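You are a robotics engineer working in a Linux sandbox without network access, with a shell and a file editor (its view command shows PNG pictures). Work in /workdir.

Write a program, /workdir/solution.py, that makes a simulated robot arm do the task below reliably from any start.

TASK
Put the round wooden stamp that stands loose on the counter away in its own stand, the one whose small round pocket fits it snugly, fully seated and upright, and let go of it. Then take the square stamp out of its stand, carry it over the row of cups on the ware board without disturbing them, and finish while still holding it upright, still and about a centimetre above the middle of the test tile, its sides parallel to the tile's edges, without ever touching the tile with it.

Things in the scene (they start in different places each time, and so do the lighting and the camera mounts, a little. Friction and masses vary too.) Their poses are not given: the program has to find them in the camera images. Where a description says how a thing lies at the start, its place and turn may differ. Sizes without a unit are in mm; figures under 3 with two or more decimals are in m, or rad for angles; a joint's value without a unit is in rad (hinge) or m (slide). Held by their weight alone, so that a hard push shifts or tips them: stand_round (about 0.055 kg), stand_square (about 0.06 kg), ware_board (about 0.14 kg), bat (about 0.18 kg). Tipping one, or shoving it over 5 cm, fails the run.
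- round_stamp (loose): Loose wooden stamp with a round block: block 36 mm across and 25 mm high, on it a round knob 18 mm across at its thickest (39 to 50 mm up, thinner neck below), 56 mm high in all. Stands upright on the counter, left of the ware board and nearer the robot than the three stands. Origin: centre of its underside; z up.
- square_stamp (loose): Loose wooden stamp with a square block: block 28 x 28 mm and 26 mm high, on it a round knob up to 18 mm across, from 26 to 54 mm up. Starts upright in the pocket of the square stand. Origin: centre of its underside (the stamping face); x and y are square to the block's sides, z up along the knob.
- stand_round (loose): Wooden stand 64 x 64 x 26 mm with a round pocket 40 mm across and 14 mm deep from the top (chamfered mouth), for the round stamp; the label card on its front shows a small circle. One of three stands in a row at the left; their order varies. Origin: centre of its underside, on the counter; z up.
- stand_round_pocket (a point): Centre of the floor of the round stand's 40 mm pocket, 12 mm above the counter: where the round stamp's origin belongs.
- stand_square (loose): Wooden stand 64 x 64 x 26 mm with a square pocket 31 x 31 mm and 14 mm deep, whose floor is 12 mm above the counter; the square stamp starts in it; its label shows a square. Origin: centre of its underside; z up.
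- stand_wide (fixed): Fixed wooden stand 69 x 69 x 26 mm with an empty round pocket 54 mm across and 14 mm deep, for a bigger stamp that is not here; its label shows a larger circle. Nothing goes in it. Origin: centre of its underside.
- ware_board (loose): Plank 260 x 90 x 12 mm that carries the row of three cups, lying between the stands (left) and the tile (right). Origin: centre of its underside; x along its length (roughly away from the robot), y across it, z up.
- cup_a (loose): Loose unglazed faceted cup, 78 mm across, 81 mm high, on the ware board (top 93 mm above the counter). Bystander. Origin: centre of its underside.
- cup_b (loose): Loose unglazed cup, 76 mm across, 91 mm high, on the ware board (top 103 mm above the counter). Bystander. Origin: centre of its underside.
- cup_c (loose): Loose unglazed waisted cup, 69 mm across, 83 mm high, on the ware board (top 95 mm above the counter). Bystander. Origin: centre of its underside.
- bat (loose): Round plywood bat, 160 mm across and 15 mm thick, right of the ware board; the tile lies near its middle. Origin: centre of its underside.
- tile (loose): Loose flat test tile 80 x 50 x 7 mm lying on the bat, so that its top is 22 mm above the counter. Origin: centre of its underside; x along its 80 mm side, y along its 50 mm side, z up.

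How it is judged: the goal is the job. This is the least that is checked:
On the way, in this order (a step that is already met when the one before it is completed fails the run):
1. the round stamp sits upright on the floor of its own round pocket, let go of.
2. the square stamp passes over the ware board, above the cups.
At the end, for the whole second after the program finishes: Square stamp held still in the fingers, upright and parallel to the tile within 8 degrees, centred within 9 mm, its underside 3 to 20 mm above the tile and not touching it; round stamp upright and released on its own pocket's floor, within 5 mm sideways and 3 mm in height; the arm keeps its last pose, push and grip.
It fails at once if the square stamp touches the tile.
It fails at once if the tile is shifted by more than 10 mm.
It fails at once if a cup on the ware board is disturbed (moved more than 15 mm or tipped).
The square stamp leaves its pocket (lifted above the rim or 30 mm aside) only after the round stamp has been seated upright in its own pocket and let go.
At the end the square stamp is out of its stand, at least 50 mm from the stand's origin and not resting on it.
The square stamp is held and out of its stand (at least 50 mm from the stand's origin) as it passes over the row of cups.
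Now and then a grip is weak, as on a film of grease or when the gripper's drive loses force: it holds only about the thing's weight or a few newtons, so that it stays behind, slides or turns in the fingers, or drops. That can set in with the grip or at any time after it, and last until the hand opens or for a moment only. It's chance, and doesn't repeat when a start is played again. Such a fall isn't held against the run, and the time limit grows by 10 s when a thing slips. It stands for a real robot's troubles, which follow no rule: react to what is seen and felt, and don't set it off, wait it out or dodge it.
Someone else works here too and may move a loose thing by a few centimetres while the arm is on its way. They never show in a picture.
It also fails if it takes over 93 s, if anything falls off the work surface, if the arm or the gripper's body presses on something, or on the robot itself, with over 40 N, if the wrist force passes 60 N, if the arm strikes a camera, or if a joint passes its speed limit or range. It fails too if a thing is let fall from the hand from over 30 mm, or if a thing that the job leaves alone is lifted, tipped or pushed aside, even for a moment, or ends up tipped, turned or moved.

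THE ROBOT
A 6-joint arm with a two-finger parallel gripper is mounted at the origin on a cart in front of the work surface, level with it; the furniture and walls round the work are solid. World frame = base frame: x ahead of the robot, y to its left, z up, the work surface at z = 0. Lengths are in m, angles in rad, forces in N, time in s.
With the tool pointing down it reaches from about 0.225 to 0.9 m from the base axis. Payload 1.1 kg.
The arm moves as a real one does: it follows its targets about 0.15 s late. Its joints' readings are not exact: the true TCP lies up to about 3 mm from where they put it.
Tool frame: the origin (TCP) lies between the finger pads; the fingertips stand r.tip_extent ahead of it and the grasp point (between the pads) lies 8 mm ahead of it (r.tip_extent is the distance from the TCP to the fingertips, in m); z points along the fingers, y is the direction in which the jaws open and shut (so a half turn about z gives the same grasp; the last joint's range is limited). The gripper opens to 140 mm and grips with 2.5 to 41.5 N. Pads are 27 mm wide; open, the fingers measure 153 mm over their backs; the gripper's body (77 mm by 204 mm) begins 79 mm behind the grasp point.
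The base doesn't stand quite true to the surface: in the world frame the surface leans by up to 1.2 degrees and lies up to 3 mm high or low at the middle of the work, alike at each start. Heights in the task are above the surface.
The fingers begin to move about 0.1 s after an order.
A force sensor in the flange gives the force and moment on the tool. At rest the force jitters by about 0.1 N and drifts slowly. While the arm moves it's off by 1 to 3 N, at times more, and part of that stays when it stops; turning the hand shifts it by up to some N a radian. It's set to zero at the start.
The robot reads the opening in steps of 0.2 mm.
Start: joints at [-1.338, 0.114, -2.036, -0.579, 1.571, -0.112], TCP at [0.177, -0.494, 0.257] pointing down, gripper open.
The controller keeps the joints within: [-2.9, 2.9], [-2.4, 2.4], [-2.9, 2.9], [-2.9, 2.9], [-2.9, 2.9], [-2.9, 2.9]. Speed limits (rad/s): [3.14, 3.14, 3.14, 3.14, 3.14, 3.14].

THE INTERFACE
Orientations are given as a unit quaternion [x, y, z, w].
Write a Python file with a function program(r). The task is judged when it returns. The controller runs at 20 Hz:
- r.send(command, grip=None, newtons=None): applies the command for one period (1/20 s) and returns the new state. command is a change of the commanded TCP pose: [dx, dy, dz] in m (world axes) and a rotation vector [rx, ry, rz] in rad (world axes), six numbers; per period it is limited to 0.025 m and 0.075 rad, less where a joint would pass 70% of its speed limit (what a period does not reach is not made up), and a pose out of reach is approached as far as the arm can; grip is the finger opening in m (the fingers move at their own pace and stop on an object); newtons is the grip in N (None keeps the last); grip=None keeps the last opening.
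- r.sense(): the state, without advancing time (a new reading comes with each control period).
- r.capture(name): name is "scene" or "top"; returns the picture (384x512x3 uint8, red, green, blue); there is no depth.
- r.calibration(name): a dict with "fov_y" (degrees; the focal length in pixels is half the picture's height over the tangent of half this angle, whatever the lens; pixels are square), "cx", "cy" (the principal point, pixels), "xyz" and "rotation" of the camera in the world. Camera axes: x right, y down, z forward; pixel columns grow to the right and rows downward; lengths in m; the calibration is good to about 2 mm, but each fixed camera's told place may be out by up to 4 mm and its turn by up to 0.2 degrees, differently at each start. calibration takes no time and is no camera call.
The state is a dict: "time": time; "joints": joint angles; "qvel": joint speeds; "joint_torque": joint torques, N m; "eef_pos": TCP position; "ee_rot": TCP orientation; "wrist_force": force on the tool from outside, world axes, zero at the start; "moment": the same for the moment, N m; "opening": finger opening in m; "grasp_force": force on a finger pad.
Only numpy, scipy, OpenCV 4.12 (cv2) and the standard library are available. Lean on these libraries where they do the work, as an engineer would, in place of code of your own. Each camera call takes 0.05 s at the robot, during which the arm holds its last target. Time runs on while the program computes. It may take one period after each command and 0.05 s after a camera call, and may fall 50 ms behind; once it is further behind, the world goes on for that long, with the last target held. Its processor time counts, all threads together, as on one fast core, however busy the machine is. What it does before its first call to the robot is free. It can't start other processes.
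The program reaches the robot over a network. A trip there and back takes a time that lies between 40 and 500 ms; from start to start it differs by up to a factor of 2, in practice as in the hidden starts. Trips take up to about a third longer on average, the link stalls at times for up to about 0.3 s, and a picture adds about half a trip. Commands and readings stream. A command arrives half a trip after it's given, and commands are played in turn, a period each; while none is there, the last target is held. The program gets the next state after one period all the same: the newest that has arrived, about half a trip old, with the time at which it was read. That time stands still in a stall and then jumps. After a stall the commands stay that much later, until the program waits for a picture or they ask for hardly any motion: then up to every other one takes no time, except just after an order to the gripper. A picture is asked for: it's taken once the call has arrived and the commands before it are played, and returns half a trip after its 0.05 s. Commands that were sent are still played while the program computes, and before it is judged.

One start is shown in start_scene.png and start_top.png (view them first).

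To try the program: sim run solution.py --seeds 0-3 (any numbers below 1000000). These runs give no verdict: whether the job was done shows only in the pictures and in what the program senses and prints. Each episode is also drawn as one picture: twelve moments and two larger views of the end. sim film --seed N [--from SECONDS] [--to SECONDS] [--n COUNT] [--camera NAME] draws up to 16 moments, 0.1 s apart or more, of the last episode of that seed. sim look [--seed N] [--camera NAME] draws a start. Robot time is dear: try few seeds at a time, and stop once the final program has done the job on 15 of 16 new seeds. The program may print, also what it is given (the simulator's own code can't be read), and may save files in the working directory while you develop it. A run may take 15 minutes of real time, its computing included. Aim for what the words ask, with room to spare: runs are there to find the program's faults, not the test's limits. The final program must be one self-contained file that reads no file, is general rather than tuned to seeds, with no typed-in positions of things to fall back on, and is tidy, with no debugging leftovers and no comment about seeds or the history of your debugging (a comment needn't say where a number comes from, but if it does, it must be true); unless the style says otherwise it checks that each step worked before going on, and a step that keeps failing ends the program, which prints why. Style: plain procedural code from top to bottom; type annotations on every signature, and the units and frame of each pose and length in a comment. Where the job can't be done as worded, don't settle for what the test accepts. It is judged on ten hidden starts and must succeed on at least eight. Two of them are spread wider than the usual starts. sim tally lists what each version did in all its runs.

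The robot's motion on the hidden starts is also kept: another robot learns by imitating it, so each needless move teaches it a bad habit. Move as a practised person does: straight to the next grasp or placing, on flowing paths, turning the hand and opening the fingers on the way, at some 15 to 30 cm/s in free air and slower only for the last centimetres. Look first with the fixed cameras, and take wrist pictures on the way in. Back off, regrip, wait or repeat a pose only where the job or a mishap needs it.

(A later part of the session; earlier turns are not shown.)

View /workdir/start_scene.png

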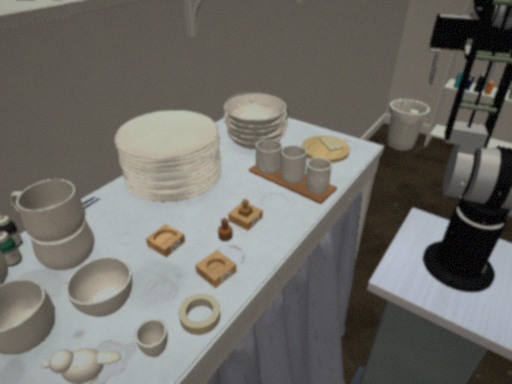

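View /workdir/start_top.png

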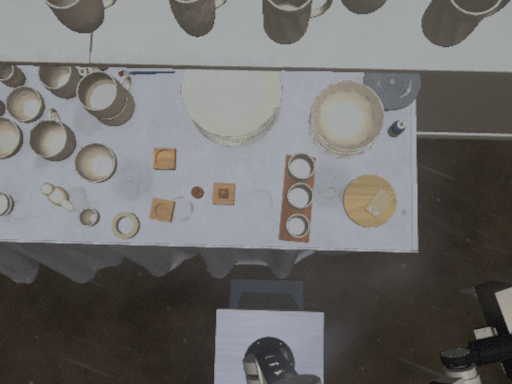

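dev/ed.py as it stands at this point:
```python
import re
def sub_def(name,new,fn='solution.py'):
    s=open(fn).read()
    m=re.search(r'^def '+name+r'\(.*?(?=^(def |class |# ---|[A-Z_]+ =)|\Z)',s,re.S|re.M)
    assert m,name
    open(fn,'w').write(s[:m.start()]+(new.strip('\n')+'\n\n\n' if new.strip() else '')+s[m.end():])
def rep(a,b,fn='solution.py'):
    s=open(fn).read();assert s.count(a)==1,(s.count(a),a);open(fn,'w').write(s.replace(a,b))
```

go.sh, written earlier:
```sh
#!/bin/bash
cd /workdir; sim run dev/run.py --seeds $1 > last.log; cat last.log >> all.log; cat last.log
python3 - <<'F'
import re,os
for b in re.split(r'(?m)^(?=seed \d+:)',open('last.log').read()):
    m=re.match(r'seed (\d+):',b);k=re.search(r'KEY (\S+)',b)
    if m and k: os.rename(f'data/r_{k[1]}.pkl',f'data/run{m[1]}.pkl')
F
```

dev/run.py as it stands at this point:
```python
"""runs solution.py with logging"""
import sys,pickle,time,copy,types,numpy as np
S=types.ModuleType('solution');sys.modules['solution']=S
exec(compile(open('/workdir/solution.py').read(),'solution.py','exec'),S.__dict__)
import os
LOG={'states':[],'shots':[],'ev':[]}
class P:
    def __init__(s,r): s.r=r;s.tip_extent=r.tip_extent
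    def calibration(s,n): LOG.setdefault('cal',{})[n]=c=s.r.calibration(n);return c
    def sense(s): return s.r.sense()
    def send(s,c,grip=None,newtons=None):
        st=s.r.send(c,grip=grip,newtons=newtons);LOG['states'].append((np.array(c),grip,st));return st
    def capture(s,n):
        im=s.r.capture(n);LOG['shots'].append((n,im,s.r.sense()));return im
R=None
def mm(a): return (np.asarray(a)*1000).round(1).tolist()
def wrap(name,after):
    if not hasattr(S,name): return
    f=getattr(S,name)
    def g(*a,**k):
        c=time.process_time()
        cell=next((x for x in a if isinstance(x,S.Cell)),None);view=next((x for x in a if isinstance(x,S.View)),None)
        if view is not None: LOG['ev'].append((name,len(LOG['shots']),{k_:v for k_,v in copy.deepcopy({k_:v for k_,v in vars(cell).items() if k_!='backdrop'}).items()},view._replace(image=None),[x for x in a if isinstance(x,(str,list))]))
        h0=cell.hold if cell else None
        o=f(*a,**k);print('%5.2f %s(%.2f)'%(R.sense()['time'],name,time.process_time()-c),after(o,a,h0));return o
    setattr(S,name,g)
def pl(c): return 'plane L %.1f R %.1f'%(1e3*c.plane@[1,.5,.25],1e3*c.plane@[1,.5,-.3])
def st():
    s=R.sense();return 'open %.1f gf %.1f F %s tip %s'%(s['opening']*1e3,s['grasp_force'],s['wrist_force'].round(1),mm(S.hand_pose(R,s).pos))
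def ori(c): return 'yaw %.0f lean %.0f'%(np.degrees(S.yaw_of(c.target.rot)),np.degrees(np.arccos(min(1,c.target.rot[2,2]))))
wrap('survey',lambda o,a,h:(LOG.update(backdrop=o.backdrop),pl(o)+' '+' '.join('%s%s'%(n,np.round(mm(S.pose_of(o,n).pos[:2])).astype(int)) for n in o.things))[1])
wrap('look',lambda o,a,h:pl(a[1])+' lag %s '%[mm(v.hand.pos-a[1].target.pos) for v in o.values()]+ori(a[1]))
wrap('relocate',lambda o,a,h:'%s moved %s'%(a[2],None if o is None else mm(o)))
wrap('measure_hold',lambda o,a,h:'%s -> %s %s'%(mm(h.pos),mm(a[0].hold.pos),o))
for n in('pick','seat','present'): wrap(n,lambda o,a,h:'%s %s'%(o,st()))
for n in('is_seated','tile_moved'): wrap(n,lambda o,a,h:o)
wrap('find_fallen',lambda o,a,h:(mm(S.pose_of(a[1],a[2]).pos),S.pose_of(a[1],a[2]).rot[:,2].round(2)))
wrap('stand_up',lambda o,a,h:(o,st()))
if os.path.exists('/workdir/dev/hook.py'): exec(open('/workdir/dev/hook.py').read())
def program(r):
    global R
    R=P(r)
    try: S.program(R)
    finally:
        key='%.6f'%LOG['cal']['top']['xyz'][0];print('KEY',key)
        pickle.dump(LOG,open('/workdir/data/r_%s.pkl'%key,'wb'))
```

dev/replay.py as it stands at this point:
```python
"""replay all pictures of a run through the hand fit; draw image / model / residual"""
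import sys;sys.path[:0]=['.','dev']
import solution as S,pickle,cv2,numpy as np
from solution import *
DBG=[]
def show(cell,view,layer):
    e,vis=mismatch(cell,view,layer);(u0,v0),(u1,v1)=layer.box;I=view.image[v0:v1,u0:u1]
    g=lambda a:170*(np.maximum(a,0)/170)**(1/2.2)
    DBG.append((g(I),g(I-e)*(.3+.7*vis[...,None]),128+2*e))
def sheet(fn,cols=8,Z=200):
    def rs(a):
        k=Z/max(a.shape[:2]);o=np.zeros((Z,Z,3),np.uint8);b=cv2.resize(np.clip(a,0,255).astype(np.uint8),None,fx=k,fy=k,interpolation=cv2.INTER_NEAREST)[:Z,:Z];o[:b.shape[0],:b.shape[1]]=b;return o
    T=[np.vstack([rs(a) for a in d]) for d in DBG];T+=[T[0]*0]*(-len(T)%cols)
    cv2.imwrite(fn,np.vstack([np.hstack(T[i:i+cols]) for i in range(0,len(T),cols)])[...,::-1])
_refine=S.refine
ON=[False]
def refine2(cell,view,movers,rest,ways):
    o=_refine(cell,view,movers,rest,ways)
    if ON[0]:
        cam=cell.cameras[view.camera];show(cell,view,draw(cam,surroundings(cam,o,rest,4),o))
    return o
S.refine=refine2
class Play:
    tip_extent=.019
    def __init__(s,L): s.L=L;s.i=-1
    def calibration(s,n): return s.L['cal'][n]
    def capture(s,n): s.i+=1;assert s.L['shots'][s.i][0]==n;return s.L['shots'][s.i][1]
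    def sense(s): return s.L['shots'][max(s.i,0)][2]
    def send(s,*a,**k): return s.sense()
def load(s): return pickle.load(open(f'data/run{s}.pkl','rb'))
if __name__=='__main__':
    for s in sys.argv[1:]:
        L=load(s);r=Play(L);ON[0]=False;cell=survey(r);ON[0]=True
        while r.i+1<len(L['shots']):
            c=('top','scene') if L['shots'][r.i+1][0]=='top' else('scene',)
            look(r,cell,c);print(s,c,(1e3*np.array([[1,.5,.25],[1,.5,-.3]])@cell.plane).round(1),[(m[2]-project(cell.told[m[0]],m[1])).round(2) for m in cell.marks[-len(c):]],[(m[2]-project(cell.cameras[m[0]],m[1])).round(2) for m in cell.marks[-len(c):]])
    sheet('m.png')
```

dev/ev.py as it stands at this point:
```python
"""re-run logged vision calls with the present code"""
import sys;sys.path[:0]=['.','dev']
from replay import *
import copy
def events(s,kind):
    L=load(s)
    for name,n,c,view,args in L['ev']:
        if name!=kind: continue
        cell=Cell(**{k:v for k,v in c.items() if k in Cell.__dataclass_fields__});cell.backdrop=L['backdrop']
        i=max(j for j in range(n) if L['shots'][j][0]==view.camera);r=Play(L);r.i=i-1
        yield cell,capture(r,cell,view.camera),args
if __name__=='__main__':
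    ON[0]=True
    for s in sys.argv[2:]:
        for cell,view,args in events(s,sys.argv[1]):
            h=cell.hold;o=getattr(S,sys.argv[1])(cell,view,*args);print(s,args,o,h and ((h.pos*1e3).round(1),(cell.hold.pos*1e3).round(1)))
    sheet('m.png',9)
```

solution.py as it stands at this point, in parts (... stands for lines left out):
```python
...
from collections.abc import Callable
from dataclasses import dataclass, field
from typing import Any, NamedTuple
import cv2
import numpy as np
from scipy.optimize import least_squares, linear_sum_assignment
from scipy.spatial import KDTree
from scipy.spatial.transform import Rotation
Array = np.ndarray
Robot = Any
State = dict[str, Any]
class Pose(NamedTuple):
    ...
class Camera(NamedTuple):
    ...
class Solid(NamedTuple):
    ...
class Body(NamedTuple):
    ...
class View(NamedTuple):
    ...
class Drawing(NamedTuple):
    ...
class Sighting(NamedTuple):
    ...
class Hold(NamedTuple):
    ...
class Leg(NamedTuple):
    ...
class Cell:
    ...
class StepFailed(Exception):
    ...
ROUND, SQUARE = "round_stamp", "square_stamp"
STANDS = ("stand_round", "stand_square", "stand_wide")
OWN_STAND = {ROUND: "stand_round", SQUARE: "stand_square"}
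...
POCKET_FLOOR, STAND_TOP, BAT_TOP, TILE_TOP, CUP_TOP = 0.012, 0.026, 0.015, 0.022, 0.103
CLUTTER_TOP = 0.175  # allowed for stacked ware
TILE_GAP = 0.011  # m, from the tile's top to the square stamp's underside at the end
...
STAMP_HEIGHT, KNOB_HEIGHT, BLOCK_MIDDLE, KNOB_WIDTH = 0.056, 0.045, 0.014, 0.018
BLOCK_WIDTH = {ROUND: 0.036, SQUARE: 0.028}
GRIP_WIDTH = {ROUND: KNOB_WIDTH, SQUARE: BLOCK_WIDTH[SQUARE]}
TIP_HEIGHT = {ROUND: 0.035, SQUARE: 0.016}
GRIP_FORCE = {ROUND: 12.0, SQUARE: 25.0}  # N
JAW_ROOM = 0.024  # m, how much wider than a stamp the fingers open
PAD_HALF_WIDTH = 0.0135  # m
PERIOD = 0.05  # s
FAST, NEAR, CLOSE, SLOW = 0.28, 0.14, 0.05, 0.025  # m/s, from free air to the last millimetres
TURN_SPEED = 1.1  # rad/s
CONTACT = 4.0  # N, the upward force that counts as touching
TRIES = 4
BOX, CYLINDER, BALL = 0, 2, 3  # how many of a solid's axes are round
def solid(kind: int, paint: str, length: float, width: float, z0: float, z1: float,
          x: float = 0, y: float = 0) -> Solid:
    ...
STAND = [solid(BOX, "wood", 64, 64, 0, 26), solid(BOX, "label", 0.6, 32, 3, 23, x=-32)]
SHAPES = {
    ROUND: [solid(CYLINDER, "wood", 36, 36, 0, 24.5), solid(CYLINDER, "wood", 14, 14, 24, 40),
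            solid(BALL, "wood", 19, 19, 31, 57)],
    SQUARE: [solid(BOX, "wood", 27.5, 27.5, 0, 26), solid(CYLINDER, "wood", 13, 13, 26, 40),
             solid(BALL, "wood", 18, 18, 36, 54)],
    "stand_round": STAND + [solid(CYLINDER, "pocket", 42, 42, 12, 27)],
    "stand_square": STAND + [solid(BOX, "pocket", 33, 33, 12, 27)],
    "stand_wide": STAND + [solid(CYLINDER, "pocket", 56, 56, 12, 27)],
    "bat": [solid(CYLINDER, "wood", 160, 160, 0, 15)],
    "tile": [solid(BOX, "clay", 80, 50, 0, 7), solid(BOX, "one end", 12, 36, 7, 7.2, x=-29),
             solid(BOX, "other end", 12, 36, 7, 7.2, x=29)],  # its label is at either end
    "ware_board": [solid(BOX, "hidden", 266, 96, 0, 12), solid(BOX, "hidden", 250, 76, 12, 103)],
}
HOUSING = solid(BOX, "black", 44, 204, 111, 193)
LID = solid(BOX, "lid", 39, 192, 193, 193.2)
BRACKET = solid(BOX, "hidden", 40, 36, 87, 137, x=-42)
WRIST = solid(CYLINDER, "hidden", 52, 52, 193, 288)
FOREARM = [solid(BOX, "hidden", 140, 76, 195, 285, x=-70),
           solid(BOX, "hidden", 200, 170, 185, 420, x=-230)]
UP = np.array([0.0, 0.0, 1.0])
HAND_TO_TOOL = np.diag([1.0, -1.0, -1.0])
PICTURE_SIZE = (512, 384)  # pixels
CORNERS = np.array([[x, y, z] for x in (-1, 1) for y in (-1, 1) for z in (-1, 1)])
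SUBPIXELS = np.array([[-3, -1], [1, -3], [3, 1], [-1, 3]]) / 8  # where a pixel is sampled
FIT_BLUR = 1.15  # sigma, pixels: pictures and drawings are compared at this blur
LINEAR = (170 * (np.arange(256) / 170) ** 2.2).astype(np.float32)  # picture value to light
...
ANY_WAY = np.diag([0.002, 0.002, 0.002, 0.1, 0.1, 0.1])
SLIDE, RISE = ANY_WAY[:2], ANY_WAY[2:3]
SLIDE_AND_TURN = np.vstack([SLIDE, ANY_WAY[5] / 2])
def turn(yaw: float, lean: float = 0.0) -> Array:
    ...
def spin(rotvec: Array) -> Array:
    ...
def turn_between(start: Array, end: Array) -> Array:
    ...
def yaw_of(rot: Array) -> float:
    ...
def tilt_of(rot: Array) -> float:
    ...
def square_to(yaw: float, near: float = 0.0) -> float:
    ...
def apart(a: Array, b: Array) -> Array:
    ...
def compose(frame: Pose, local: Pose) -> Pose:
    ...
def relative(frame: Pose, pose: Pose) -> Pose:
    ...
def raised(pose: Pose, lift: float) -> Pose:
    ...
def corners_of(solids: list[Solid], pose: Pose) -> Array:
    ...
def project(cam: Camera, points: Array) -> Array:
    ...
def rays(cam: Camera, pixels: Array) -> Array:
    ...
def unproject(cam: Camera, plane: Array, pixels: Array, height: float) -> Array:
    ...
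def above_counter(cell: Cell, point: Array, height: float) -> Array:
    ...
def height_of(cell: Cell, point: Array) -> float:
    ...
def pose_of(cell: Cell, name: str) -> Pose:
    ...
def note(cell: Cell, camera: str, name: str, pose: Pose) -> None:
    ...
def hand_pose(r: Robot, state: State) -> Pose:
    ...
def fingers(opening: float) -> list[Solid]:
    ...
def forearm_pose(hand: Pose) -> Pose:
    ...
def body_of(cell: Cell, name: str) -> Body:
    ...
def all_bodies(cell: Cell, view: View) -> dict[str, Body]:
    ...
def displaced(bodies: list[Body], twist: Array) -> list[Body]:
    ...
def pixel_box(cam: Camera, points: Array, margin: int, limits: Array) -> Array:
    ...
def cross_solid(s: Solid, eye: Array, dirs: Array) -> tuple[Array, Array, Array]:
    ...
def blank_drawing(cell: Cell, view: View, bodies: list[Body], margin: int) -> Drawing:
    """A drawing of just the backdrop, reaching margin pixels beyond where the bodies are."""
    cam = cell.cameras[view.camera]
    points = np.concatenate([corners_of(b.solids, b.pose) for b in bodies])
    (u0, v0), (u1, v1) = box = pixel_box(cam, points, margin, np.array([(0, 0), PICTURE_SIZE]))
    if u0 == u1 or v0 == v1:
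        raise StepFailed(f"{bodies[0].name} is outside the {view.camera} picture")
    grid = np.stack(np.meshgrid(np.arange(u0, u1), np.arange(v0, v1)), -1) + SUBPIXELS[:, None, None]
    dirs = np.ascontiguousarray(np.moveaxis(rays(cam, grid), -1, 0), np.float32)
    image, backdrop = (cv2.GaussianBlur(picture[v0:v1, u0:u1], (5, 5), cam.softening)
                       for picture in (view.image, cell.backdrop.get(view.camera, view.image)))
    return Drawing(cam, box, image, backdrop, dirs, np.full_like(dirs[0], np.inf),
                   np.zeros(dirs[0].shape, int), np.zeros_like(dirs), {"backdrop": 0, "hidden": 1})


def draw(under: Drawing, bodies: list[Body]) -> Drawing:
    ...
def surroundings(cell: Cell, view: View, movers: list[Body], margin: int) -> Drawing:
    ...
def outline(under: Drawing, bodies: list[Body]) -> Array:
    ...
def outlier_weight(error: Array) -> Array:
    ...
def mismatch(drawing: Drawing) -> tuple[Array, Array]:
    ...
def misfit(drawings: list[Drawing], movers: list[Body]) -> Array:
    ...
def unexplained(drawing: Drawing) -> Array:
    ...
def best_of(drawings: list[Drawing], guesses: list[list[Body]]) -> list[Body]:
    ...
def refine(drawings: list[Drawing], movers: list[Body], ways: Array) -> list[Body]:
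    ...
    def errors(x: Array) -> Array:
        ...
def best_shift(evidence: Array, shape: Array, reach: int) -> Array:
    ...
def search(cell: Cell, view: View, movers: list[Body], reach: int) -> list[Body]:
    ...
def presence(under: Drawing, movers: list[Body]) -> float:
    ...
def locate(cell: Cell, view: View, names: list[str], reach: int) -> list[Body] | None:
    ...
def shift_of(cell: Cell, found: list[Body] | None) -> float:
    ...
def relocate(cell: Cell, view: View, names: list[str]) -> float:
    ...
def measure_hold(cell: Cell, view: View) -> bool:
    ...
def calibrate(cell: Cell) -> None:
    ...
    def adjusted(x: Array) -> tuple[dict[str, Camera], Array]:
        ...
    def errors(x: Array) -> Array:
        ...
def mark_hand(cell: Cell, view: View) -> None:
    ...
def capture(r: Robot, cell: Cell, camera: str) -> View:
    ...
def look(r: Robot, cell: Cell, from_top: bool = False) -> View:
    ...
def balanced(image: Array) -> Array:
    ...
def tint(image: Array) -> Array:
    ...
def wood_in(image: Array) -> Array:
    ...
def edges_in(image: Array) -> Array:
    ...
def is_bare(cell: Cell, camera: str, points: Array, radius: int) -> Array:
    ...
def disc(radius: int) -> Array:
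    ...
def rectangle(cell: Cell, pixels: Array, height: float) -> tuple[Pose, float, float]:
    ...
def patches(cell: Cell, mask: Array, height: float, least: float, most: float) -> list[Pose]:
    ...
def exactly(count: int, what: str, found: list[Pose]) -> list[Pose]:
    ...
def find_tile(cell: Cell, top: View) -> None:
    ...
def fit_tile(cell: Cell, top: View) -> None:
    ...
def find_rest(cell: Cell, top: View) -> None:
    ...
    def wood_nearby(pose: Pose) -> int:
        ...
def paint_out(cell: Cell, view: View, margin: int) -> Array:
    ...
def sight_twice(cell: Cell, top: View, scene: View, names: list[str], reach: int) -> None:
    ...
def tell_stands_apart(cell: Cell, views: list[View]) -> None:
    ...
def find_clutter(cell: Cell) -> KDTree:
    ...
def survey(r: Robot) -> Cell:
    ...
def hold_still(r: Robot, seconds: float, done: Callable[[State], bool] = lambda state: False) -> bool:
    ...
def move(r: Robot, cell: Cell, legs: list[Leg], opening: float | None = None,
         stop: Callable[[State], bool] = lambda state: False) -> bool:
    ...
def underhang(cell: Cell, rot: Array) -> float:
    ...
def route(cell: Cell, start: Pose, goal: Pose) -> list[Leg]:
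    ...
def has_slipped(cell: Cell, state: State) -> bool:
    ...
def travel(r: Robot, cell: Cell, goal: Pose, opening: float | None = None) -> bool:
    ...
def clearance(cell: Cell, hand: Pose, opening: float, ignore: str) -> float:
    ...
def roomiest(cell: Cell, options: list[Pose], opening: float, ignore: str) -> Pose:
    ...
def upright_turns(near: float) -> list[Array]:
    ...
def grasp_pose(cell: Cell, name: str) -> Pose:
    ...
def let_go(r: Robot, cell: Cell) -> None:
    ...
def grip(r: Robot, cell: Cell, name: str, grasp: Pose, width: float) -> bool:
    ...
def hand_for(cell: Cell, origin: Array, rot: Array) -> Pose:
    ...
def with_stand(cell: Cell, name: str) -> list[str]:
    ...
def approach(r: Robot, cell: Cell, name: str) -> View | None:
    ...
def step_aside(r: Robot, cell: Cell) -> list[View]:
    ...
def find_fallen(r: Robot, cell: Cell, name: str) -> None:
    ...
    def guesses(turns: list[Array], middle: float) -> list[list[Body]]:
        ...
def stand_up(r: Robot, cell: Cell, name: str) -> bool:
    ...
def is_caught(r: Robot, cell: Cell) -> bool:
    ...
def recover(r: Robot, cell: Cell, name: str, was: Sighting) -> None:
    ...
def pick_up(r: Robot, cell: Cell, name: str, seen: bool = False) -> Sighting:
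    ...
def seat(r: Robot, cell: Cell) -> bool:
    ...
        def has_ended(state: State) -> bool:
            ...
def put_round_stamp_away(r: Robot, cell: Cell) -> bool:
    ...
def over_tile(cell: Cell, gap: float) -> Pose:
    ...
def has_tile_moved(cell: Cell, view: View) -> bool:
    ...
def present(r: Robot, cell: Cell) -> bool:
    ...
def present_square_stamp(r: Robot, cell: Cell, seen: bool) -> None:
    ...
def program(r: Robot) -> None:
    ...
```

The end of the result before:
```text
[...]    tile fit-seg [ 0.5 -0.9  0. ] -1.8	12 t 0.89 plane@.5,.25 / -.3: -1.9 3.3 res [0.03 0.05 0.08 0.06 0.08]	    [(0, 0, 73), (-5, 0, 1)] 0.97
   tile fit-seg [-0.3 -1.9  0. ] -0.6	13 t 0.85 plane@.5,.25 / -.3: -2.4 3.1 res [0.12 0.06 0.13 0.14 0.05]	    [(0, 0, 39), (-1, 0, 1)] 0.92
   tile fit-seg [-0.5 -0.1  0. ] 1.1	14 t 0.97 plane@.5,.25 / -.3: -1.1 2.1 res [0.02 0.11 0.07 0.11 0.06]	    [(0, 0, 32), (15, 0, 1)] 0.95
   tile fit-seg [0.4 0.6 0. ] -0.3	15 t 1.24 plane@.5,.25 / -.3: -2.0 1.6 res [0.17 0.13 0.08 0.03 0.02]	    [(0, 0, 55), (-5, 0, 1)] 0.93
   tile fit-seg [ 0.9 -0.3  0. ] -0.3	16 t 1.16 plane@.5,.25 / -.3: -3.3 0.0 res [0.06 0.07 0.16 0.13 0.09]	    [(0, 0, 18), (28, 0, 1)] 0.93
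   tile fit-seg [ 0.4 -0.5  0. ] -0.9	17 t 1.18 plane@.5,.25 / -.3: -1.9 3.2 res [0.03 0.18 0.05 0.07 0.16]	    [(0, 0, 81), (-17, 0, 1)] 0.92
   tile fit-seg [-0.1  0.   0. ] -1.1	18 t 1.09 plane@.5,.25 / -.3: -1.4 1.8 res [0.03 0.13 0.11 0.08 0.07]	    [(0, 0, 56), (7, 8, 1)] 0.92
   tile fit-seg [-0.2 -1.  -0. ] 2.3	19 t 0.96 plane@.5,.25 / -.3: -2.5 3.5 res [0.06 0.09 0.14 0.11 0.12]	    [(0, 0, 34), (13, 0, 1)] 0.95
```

```bash
cd /workdir; python3 - <<'E'
import sys;sys.path.insert(0,'dev')
from ed import *
rep('''    return Drawing(cam, box, image, backdrop,''','''    if bodies[0].name == "tile":  # it differs from the bat's grain in tint, not in brightness
        image, backdrop = (np.repeat(200 * (p[..., 2:] + 5) / (p[..., :1] + 5), 3, 2) for p in (image, backdrop))
    return Drawing(cam, box, image, backdrop,''')
f='dev/run.py'
rep("h0=cell.hold if cell else None","h0=cell.hold.pose if cell and cell.hold else None",f)
rep("mm(a[0].hold.pos)","mm(a[0].hold.pose.pos)",f)
rep("[mm(v.hand.pos-a[1].target.pos) for v in o.values()]","mm(o.hand.pos-a[1].target.pos)",f)
rep("('pick','seat','present')","('grip','seat','present','is_caught','recover')",f)
rep("for n in('is_seated','tile_moved'): wrap(n,lambda o,a,h:o)","""wrap('has_tile_moved',lambda o,a,h:o)
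_pres=S.presence;PR=[0]
def pres(*a): PR[0]=_pres(*a);return PR[0]
S.presence=pres
_loc=S.locate
def loc(cell,view,names,reach):
    o=_loc(cell,view,names,reach)
    if cell.clutter is not None and reach!=30: print('      locate',names,'shift %.1f presence %.2f'%(1e3*S.shift_of(cell,o),PR[0]))
    return o
S.locate=loc""",f)
rep("'%s moved %s'%(a[2],None if o is None else mm(o))","'%s moved %s presence %.2f'%(a[2],mm(o),PR[0])",f)
rep("LOG['ev'].append((name,len(LOG['shots']),{k_:v for k_,v in copy.deepcopy({k_:v for k_,v in vars(cell).items() if k_!='backdrop'}).items()},view._replace(image=None),[x for x in a if isinstance(x,(str,list))]))","ev(name,cell,view,a)",f)
rep("def wrap(","""def ev(name,cell,view,a): LOG['ev'].append((name,len(LOG['shots']),{k:copy.copy(v) for k,v in vars(cell).items() if k!='backdrop'},view._replace(image=None),[x for x in a if isinstance(x,(str,list))]))
def wrap(""",f)
E
OMP_NUM_THREADS=1 python3 dev/off.py | grep tile | paste - - - -; dev/go.sh 10-13 | cut -c1-220
```

```text
   tile fit-seg [-1.4 -2.2  0. ] -1.0	   tile fit-seg [ 0.9 -1.7  0. ] 0.8	   tile fit-seg [ 0.2 -1.8  0. ] 1.7	   tile fit-seg [-0.3 -1.8  0. ] -0.1
   tile fit-seg [0.5 0.8 0. ] 0.2	   tile fit-seg [-0.5 -0.6  0. ] -0.9	   tile fit-seg [ 0.8 -0.2 -0. ] 0.4	   tile fit-seg [-0.2 -1.  -0. ] 0.4
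   tile fit-seg [ 0.2 -1.3  0. ] 0.8	   tile fit-seg [-0.3  1.3  0. ] -0.3	   tile fit-seg [-1.1 -0.9  0. ] 0.4	   tile fit-seg [-0.7 -1.9  0. ] -0.2
   tile fit-seg [ 0.9 -1.4  0. ] 1.1	   tile fit-seg [-0.7 -0.6  0. ] -0.7	   tile fit-seg [ 1.1  1.  -0. ] -0.8	   tile fit-seg [ 0.1 -1.2  0. ] -0.2
   tile fit-seg [-1.1 -0.2 -0. ] -1.2	   tile fit-seg [ 1.6 -0.8  0. ] -1.0	   tile fit-seg [-0.5 -0.5  0. ] 0.1	
seed 10: ran (20.09 s, 1.0 s of it while the program computed)
  peaks (forces smoothed over 0.04 s; joint_speed as a share of its limit): {'wrist_N': 6.07, 'joint_speed': 0.24}
  printed:
     0.91 survey(1.06) plane L -1.9 R 2.5 bat[ 483 -259] tile[ 472 -277] stand_round[538 375] stand_square[434 138] stand_wide[538 101] round_stamp[514 275] ware_board[495 -75] square_stamp[434 138]
     5.54 look(0.39) plane L 0.1 R 4.0 lag [0.0, -0.2, 0.5] yaw 0 lean 0
     5.54 relocate(0.03) ['round_stamp'] moved 0.1 presence 1.00
     6.84 grip(0.03) True open 17.5 gf 12.0 F [ 0.4 -1.8 -0.1] tip [514.6, 275.5, 35.8]
     8.46 look(0.11) plane L 0.2 R 3.9 lag [-0.2, -0.7, 0.8] yaw 0 lean 0
     8.53 relocate(0.07) ['stand_round'] moved 0.5 presence 1.00
     8.53 measure_hold(0.04) [-0.4, 0.0, -35.9] -> [-0.4, 0.0, -35.9] False
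    10.13 seat(0.29) True open 17.5 gf 12.0 F [-0.7 -3.3  5. ] tip [539.4, 375.5, 47.0]
    12.68 look(0.23) plane L 0.1 R 4.5 lag [0.5, 0.5, 0.9] yaw -6 lean 0
    12.68 relocate(0.10) ['stand_square', 'square_stamp'] moved 0.1 presence 1.00
          locate ['round_stamp'] shift 2.1 presence 0.67
    14.18 grip(0.04) True open 26.9 gf 25.0 F [ 0.6 -2.2 -0.1] tip [435.1, 138.1, 30.1]
    17.34 look(0.17) plane L -0.7 R 2.8 lag [0.2, 0.1, 0.8] yaw 8 lean 0
          locate ['bat', 'tile'] shift 0.2 presence 0.84
          locate ['tile'] shift inf presence -0.19
    17.44 has_tile_moved(0.19) False
    17.44 measure_hold(0.03) [-0.5, 0.0, -17.1] -> [-0.5, 0.0, -17.1] False
    18.63 look(0.10) plane L -0.6 R 3.2 lag [0.1, -0.2, 0.6] yaw 8 lean 0
    18.63 measure_hold(0.03) [-0.5, 0.0, -17.1] -> [-0.5, 0.0, -17.1] False
    18.63 present(0.59) True open 26.9 gf 25.0 F [ 0.9 -1.9 -0.4] tip [474.3, -279.6, 53.4]
    Done: the round stamp is seated and the square stamp is held over the tile.
    KEY 0.364031
seed 11: ran (22.34 s, 1.09 s of it while the program computed)
  peaks (forces smoothed over 0.04 s; joint_speed as a share of its limit): {'wrist_N': 6.25, 'joint_speed': 0.28}
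  printed:
     1.37 survey(1.04) plane L -2.2 R 3.0 bat[ 512 -322] tile[ 494 -324] stand_round[583 270] stand_square[526 384] stand_wide[565 160] round_stamp[401 249] ware_board[487 -61] square_stamp[526 384]
     5.89 look(0.37) plane L 0.1 R 5.4 lag [0.1, -0.3, 0.5] yaw -0 lean 0
     5.89 relocate(0.09) ['round_stamp'] moved 0.5 presence 1.00
     7.23 grip(0.05) True open 17.5 gf 12.0 F [ 1.4  1.2 -0.2] tip [406.8, 251.7, 36.0]
     9.33 look(0.26) plane L 0.3 R 6.1 lag [-0.5, -0.4, 0.8] yaw -0 lean 0
     9.33 relocate(0.09) ['stand_round'] moved 0.5 presence 1.00
     9.33 measure_hold(0.04) [-0.3, -0.0, -35.9] -> [-0.3, -0.0, -35.9] False
    11.04 seat(0.48) True open 17.5 gf 12.0 F [ 0.8 -1.3  6.3] tip [589.4, 272.3, 48.2]
    13.35 look(0.36) plane L 0.7 R 6.1 lag [0.3, -0.6, 1.1] yaw -11 lean 0
    13.35 relocate(0.07) ['stand_square', 'square_stamp'] moved 0.3 presence 1.00
          locate ['round_stamp'] shift 0.9 presence 0.38
    14.88 grip(0.04) True open 26.9 gf 25.0 F [1.4 0.8 1.8] tip [531.5, 386.1, 28.6]
    19.52 look(0.44) plane L -0.2 R 5.1 lag [0.1, -0.1, 0.5] yaw 29 lean 0
          locate ['bat', 'tile'] shift 1.5 presence 0.94
          locate ['tile'] shift inf presence -0.00
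    19.52 has_tile_moved(0.13) False
    19.57 measure_hold(0.05) [-0.3, -0.0, -17.1] -> [-0.3, -0.0, -17.1] False
    20.85 look(0.15) plane L -0.1 R 5.6 lag [0.1, -0.2, 0.6] yaw 29 lean 0
    20.88 measure_hold(0.04) [-0.3, -0.0, -17.1] -> [-0.3, -0.0, -17.1] False
    20.88 present(0.91) True open 26.9 gf 25.0 F [1.7 1.4 0.2] tip [500.3, -324.2, 56.1]
    Done: the round stamp is seated and the square stamp is held over the tile.
    KEY 0.353627
seed 12: ran (22.19 s, 1.17 s of it while the program computed)
  peaks (forces smoothed over 0.04 s; joint_speed as a share of its limit): {'wrist_N': 6.42, 'joint_speed': 0.3}
  printed:
     1.11 survey(0.73) plane L -1.9 R 3.3 bat[ 438 -231] tile[ 434 -212] stand_round[573 357] stand_square[466 153] stand_wide[562 157] round_stamp[376 317] ware_board[502  14] square_stamp[466 153]
     6.06 look(0.75) plane L 1.6 R 6.2 lag [0.1, -0.2, 0.6] yaw 0 lean 0
     6.06 relocate(0.04) ['round_stamp'] moved 0.3 presence 1.00
     7.37 grip(0.02) True open 17.5 gf 12.5 F [ 0.4 -0.8 -0. ] tip [378.1, 318.6, 36.8]
     9.77 look(0.45) plane L 1.9 R 6.6 lag [-0.6, 0.0, 0.8] yaw 0 lean 0
     9.82 relocate(0.14) ['stand_round'] moved 0.2 presence 1.00
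     9.82 measure_hold(0.06) [-0.5, 0.0, -35.9] -> [-0.5, 0.0, -35.9] False
    11.51 seat(0.72) True open 17.4 gf 12.0 F [-0.4 -2.9  5.7] tip [575.6, 358.6, 48.9]
    14.14 look(0.21) plane L 1.6 R 6.4 lag [0.5, 0.4, 1.0] yaw -5 lean 0
    14.14 relocate(0.06) ['stand_square', 'square_stamp'] moved 0.4 presence 1.00
          locate ['round_stamp'] shift 1.5 presence 0.72
    15.70 grip(0.03) True open 26.9 gf 25.0 F [ 0.3 -0.7  1.2] tip [467.4, 155.0, 31.5]
    19.24 look(0.33) plane L 0.0 R 3.3 lag [0.0, -0.2, 0.5] yaw -44 lean 0
          locate ['bat', 'tile'] shift 0.5 presence 0.98
          locate ['tile'] shift 3.3 presence 0.34
    19.31 has_tile_moved(0.18) False
    19.31 measure_hold(0.03) [-0.4, 0.0, -17.1] -> [-0.4, 0.0, -17.1] False
    20.73 look(0.18) plane L -0.0 R 3.3 lag [0.1, -0.2, 0.6] yaw -44 lean 0
    20.73 measure_hold(0.04) [-0.4, 0.0, -17.1] -> [-0.4, 0.0, -17.1] False
    20.73 present(0.83) True open 26.9 gf 25.0 F [-0. -0.  0.] tip [437.7, -214.2, 53.3]
    Done: the round stamp is seated and the square stamp is held over the tile.
    KEY 0.357765
seed 13: ran (23.78 s, 1.07 s of it while the program computed)
  peaks (forces smoothed over 0.04 s; joint_speed as a share of its limit): {'wrist_N': 15.32, 'joint_speed': 0.28}; upsets: ['round_stamp was moved 32 mm at 4.3 s']
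  printed:
     1.34 survey(0.87) plane L -2.4 R 3.1 bat[ 510 -233] tile[ 492 -231] stand_round[592 358] stand_square[446 228] stand_wide[556 145] round_stamp[433 329] ware_board[490   9] square_stamp[446 228]
     6.14 look(0.40) plane L 0.1 R 4.7 lag [0.1, -0.2, 0.5] yaw -0 lean 0
     6.14 relocate(0.05) ['round_stamp'] moved 31.8 presence 0.98
     7.56 look(0.29) plane L 0.2 R 4.8 lag [0.1, -0.1, 0.4] yaw 0 lean 0
     7.56 relocate(0.06) ['round_stamp'] moved 0.1 presence 0.98
     8.93 grip(0.03) True open 17.5 gf 12.0 F [ 1.3 -2.2 -0.1] tip [414.5, 304.2, 35.4]
    11.03 look(0.12) plane L 0.2 R 5.0 lag [-0.5, -0.4, 0.9] yaw 0 lean 0
    11.11 relocate(0.07) ['stand_round'] moved 0.2 presence 1.00
    11.11 measure_hold(0.05) [-0.4, 0.0, -36.0] -> [-0.4, 0.0, -36.0] False
    12.71 seat(0.32) True open 17.4 gf 12.0 F [ 0.7 -2.   4.9] tip [591.7, 359.2, 50.0]
    15.53 look(0.41) plane L -0.2 R 4.7 lag [0.9, 0.4, 1.3] yaw -1 lean 0
    15.53 relocate(0.04) ['stand_square', 'square_stamp'] moved 0.4 presence 1.00
          locate ['round_stamp'] shift 2.5 presence 0.56
    17.04 grip(0.03) True open 26.9 gf 25.0 F [ 1.9 -2.1 -0.1] tip [444.6, 229.7, 28.9]
    20.86 look(0.43) plane L -0.7 R 3.8 lag [0.1, -0.2, 0.5] yaw -38 lean 0
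          locate ['bat', 'tile'] shift 0.4 presence 0.94
          locate ['tile'] shift 1.2 presence 0.29
    20.86 has_tile_moved(0.20) False
    20.88 measure_hold(0.04) [-0.4, 0.0, -17.1] -> [-0.4, 0.0, -17.1] False
    22.32 look(0.14) plane L -0.8 R 3.7 lag [0.2, -0.2, 0.6] yaw -38 lean 0
    22.32 measure_hold(0.04) [-0.4, 0.0, -17.1] -> [-0.4, 0.0, -17.1] False
    22.32 present(0.93) True open 26.9 gf 25.0 F [ 0.8 -1.1  0.6] tip [491.9, -231.6, 53.9]
    Done: the round stamp is seated and the square stamp is held over the tile.
    KEY 0.376369
seed 10 drawn, picture: /workdir/pics/film_42_10.png
seed 11 drawn, picture: /workdir/pics/film_42_11.png
seed 12 drawn, picture: /workdir/pics/film_42_12.png
seed 13 drawn, picture: /workdir/pics/film_42_13.png
4 run
```

```bash
cd /workdir; cat > dev/tr.py <<'E'
import pickle,numpy as np,sys
sys.path.insert(0,'.');import solution
for s in sys.argv[1:]:
    L=pickle.load(open(f'data/run{s}.pkl','rb'));T=L['states']
    i=[k for k,(c,g,st) in enumerate(T) if g is not None and abs(g-.0414)<4e-4 and st['opening']<.02][0]
    print(s)
    for c,g,st in T[i-14:i+10]: print('%.2f dz %.1f'%(st['time'],c[2]*1e3),(st['eef_pos']*1e3-[0,0,19]).round(1),st['wrist_force'].round(1),round(st['opening']*1e3,1),round(st['grasp_force'],1),g)
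E
python3 dev/tr.py 13; python3 - <<'E'
import sys;sys.path.insert(0,'dev')
from ed import *
f='dev/replay.py'
s=open(f).read();a=s.index('def show');b=s.index('def sheet')
s=s[:a]+'''def show(d):
    e,vis=mismatch(d);I=d.image
    g=lambda a:170*(np.maximum(a,0)/170)**(1/2.2)
    DBG.append((g(I),g(I-e)*(.3+.7*vis[...,None]),128+2*e))
'''+s[b:]
a=s.index('def refine2');b=s.index('S.refine=refine2')
s=s[:a]+'''def refine2(D,movers,ways):
    o=_refine(D,movers,ways)
    if ON[0]:
        for d in D: show(draw(d,o))
    return o
'''+s[b:]
open(f,'w').write(s)
rep("h=cell.hold;","h=cell.hold and cell.hold.pose;",'dev/ev.py');rep("cell.hold.pos*","cell.hold.pose.pos*",'dev/ev.py')
E
OMP_NUM_THREADS=1 python3 dev/ev.py has_tile_moved 10 11 12 13
```

View /workdir/m.png

```text
13
12.06 dz -1.3 [591.1 358.8  66.7] [ 1.5 -2.8 -1. ] 17.4 12.0 None
12.11 dz -1.3 [591.2 358.8  64.7] [ 1.7 -2.3 -0.7] 17.4 12.0 None
12.17 dz -1.2 [591.3 358.9  63. ] [ 2.  -2.1 -0.1] 17.4 12.0 None
12.22 dz -1.2 [591.4 358.9  61.6] [ 1.6 -1.9  0.1] 17.4 12.0 None
12.28 dz -1.1 [591.5 359.   60.5] [ 1.3 -2.1 -0.2] 17.4 12.0 None
12.31 dz -1.0 [591.5 359.   59.7] [ 1.  -1.7  0.6] 17.4 12.0 None
12.36 dz -0.7 [591.5 359.   58.5] [ 1.4 -1.8 -0.2] 17.4 12.0 None
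12.41 dz -0.5 [591.5 359.   57.3] [ 1.4 -1.5  0.3] 17.4 12.0 None
12.47 dz -0.2 [591.5 359.   55.5] [ 1.8 -1.6  0.4] 17.4 12.0 None
12.53 dz -0.1 [591.5 359.   54.3] [ 2.  -2.3  0.2] 17.4 12.0 None
12.53 dz -0.0 [591.5 359.   54.3] [ 2.  -2.3  0.2] 17.4 12.0 None
12.57 dz 0.0 [591.4 359.   53.1] [ 1.6 -2.1 -0.9] 17.4 12.0 None
12.65 dz 0.0 [591.4 359.   51. ] [ 2.1 -2.4 -0. ] 17.4 12.0 None
12.71 dz 0.0 [591.6 359.2  50. ] [ 0.7 -2.   4.9] 17.4 12.0 None
12.76 dz 0.0 [592.2 359.4  50. ] [-2.1 -3.8 10.1] 17.4 12.1 0.041365
12.81 dz 0.0 [592.5 359.5  50. ] [-2.7 -4.6 12.1] 17.4 12.1 None
12.84 dz 0.0 [592.7 359.6  50. ] [-2.9 -5.  13.2] 17.4 12.1 None
12.89 dz 0.0 [592.9 359.6  50.1] [-3.1 -5.3 14.4] 17.4 12.1 None
12.97 dz 0.0 [593.1 359.7  50.1] [-3.6 -5.4 14.9] 17.4 12.1 None
12.98 dz 0.0 [593.2 359.7  50.1] [-3.6 -5.4 14.9] 17.4 12.1 None
13.03 dz 0.0 [593.2 359.7  50.1] [-3.8 -5.8 15.1] 17.4 12.1 None
13.12 dz 0.0 [593.3 359.6  50.2] [-3.6 -5.5 14.7] 17.4 12.1 None
13.18 dz 0.0 [593.3 359.6  50.1] [-3.6 -5.4 15. ] 17.4 12.1 None
13.22 dz 0.0 [592.8 359.5  49.2] [-0.3 -3.2 -0.5] 19.9 0.0 None
10 [] False (array([ -0.5,   0. , -17.1]), array([ -0.5,   0. , -17.1]))
11 [] False (array([ -0.3,  -0. , -17.1]), array([ -0.3,  -0. , -17.1]))
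12 [] False (array([ -0.4,   0. , -17.1]), array([ -0.4,   0. , -17.1]))
13 [] False (array([ -0.4,   0. , -17.1]), array([ -0.4,   0. , -17.1]))
```

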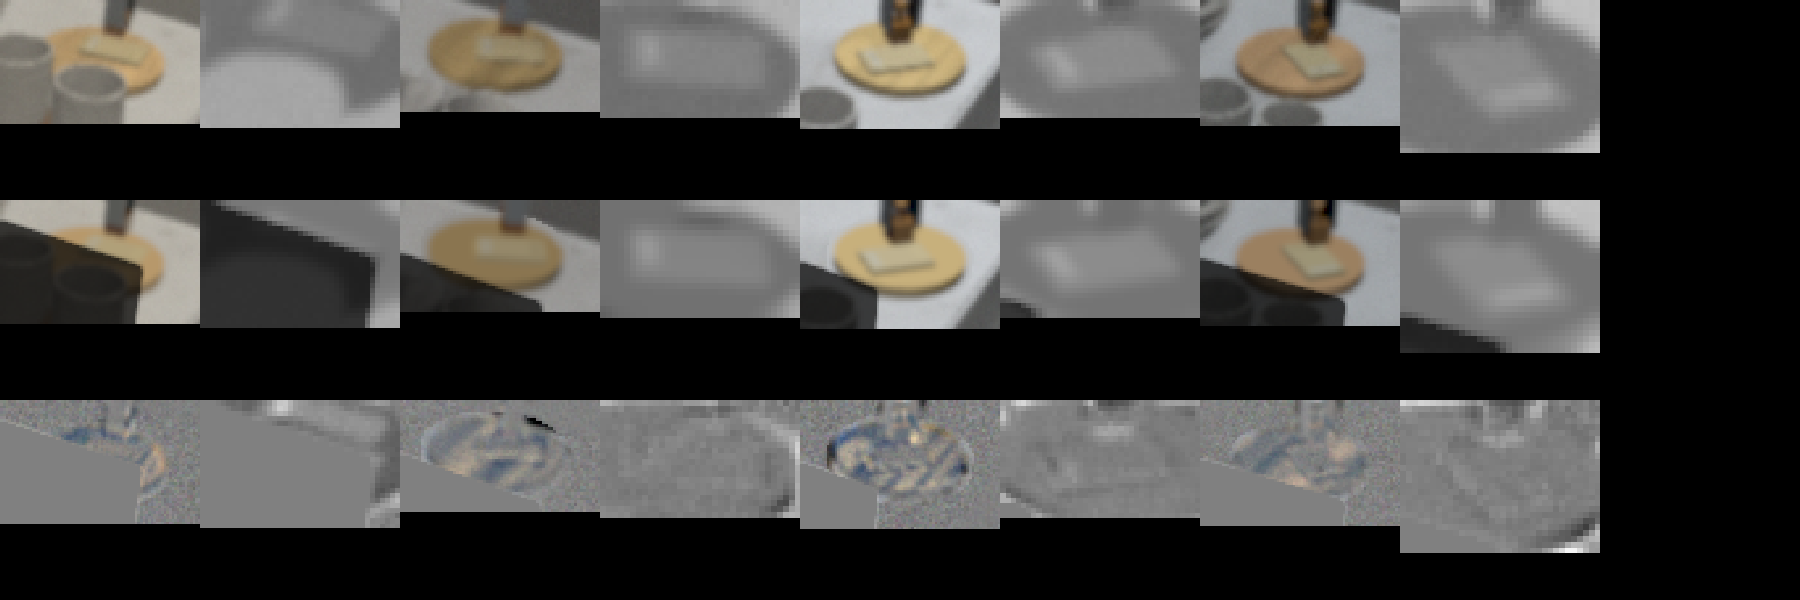

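```bash
cd /workdir; python3 - <<'E'
import sys;sys.path[:0]=['.','dev']
from ev import *
L=load(13)
print([(round(s['time'],2),round(s['grasp_force'],1),round(s['opening']*1e3,1)) for c,g,s in L['states'] if 8.8<s['time']<11.2])
for s in (10,11,12,13):
  for cell,view,a in list(events(s,'measure_hold')):
    st=all_bodies(cell,view)[cell.hold.name];D=[surroundings(cell,view,[st],8)]
    o=refine(D,[st],RISE)[0]
    ax=view.hand.rot[:,1];piv=view.hand.pos+.008*UP
    W=np.vstack([RISE,np.r_[np.cross(ax*.1,st.pose.pos-piv),ax*.1]])
    o2=refine(D,[st],W)[0]
    print(s,st.name,((o.pose.pos-st.pose.pos)*1e3).round(1),((o2.pose.pos-st.pose.pos)*1e3).round(1),np.degrees(tilt_of(o2.pose.rot)).round(1),np.degrees(yaw_of(view.hand.rot)).round())
  cell,view,a=list(events(s,'relocate'))[-1]
  m=[body_of(cell,ROUND)];D=[surroundings(cell,view,m,6)]
  o=refine(D,m,SLIDE);print('  seated',((o[0].pose.pos-m[0].pose.pos)*1e3).round(1));show(draw(D[0],o))
sheet('m.png',4,250)
E
```

View /workdir/m.png

```text
[(8.84, 0.0, 33.2), (8.89, 0.0, 23.6), (8.93, 12.0, 17.5), (8.97, 12.0, 17.4), (9.03, 12.0, 17.4), (9.11, 12.0, 17.4), (9.16, 12.0, 17.4), (9.22, 12.0, 17.4), (9.27, 12.0, 17.4), (9.32, 12.0, 17.4), (9.36, 12.0, 17.4), (9.41, 12.0, 17.4), (9.47, 12.0, 17.4), (9.51, 12.0, 17.4), (9.56, 12.0, 17.4), (9.58, 12.0, 17.4), (9.61, 12.0, 17.4), (9.66, 12.0, 17.4), (9.74, 12.0, 17.4), (9.79, 12.0, 17.4), (9.87, 12.0, 17.4), (9.91, 12.0, 17.4), (9.96, 12.0, 17.4), (10.0, 12.0, 17.4), (10.07, 12.0, 17.4), (10.12, 12.0, 17.4), (10.17, 12.0, 17.4), (10.22, 12.0, 17.4), (10.27, 12.0, 17.4), (10.31, 12.0, 17.4), (10.36, 12.0, 17.4), (10.39, 12.0, 17.4), (10.45, 12.0, 17.4), (11.18, 12.0, 17.4)]
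10 round_stamp [0.  0.  0.4] [-1.5  0.   1.2] 1.9 -0.0
10 square_stamp [ 0.   0.  -1.2] [ 2.8  0.4 -0.9] 6.6 8.0
10 square_stamp [ 0.   0.  -0.9] [ 2.2  0.3 -1.1] 5.2 8.0
  seated [ 1.6 -1.2  0. ]
11 round_stamp [0.  0.  0.1] [-1.5 -0.   0.3] 1.9 0.0
11 square_stamp [ 0.   0.  -0.8] [-0.5 -0.3 -0.6] 1.2 29.0
11 square_stamp [ 0.   0.  -1.2] [ 1.6  0.9 -1.3] 4.3 29.0
  seated [ 1.  -0.3  0. ]
12 round_stamp [ 0.   0.  -0.7] [-1.1 -0.  -0.5] 1.4 0.0
12 square_stamp [ 0.   0.  -0.4] [ 1.6 -1.6 -0.3] 5.2 -44.0
12 square_stamp [ 0.   0.  -1.1] [ 1.7 -1.7 -0.6] 5.6 -44.0
  seated [ 1.3 -1.   0. ]
13 round_stamp [ 0.   0.  -0.4] [-1.5 -0.  -0. ] 1.8 0.0
13 square_stamp [0.  0.  0.2] [ 1.8 -1.4  0.6] 5.4 -38.0
13 square_stamp [0. 0. 1.] [ 1.9 -1.5  1.3] 5.6 -38.0
  seated [ 2.4 -0.6  0. ]
```

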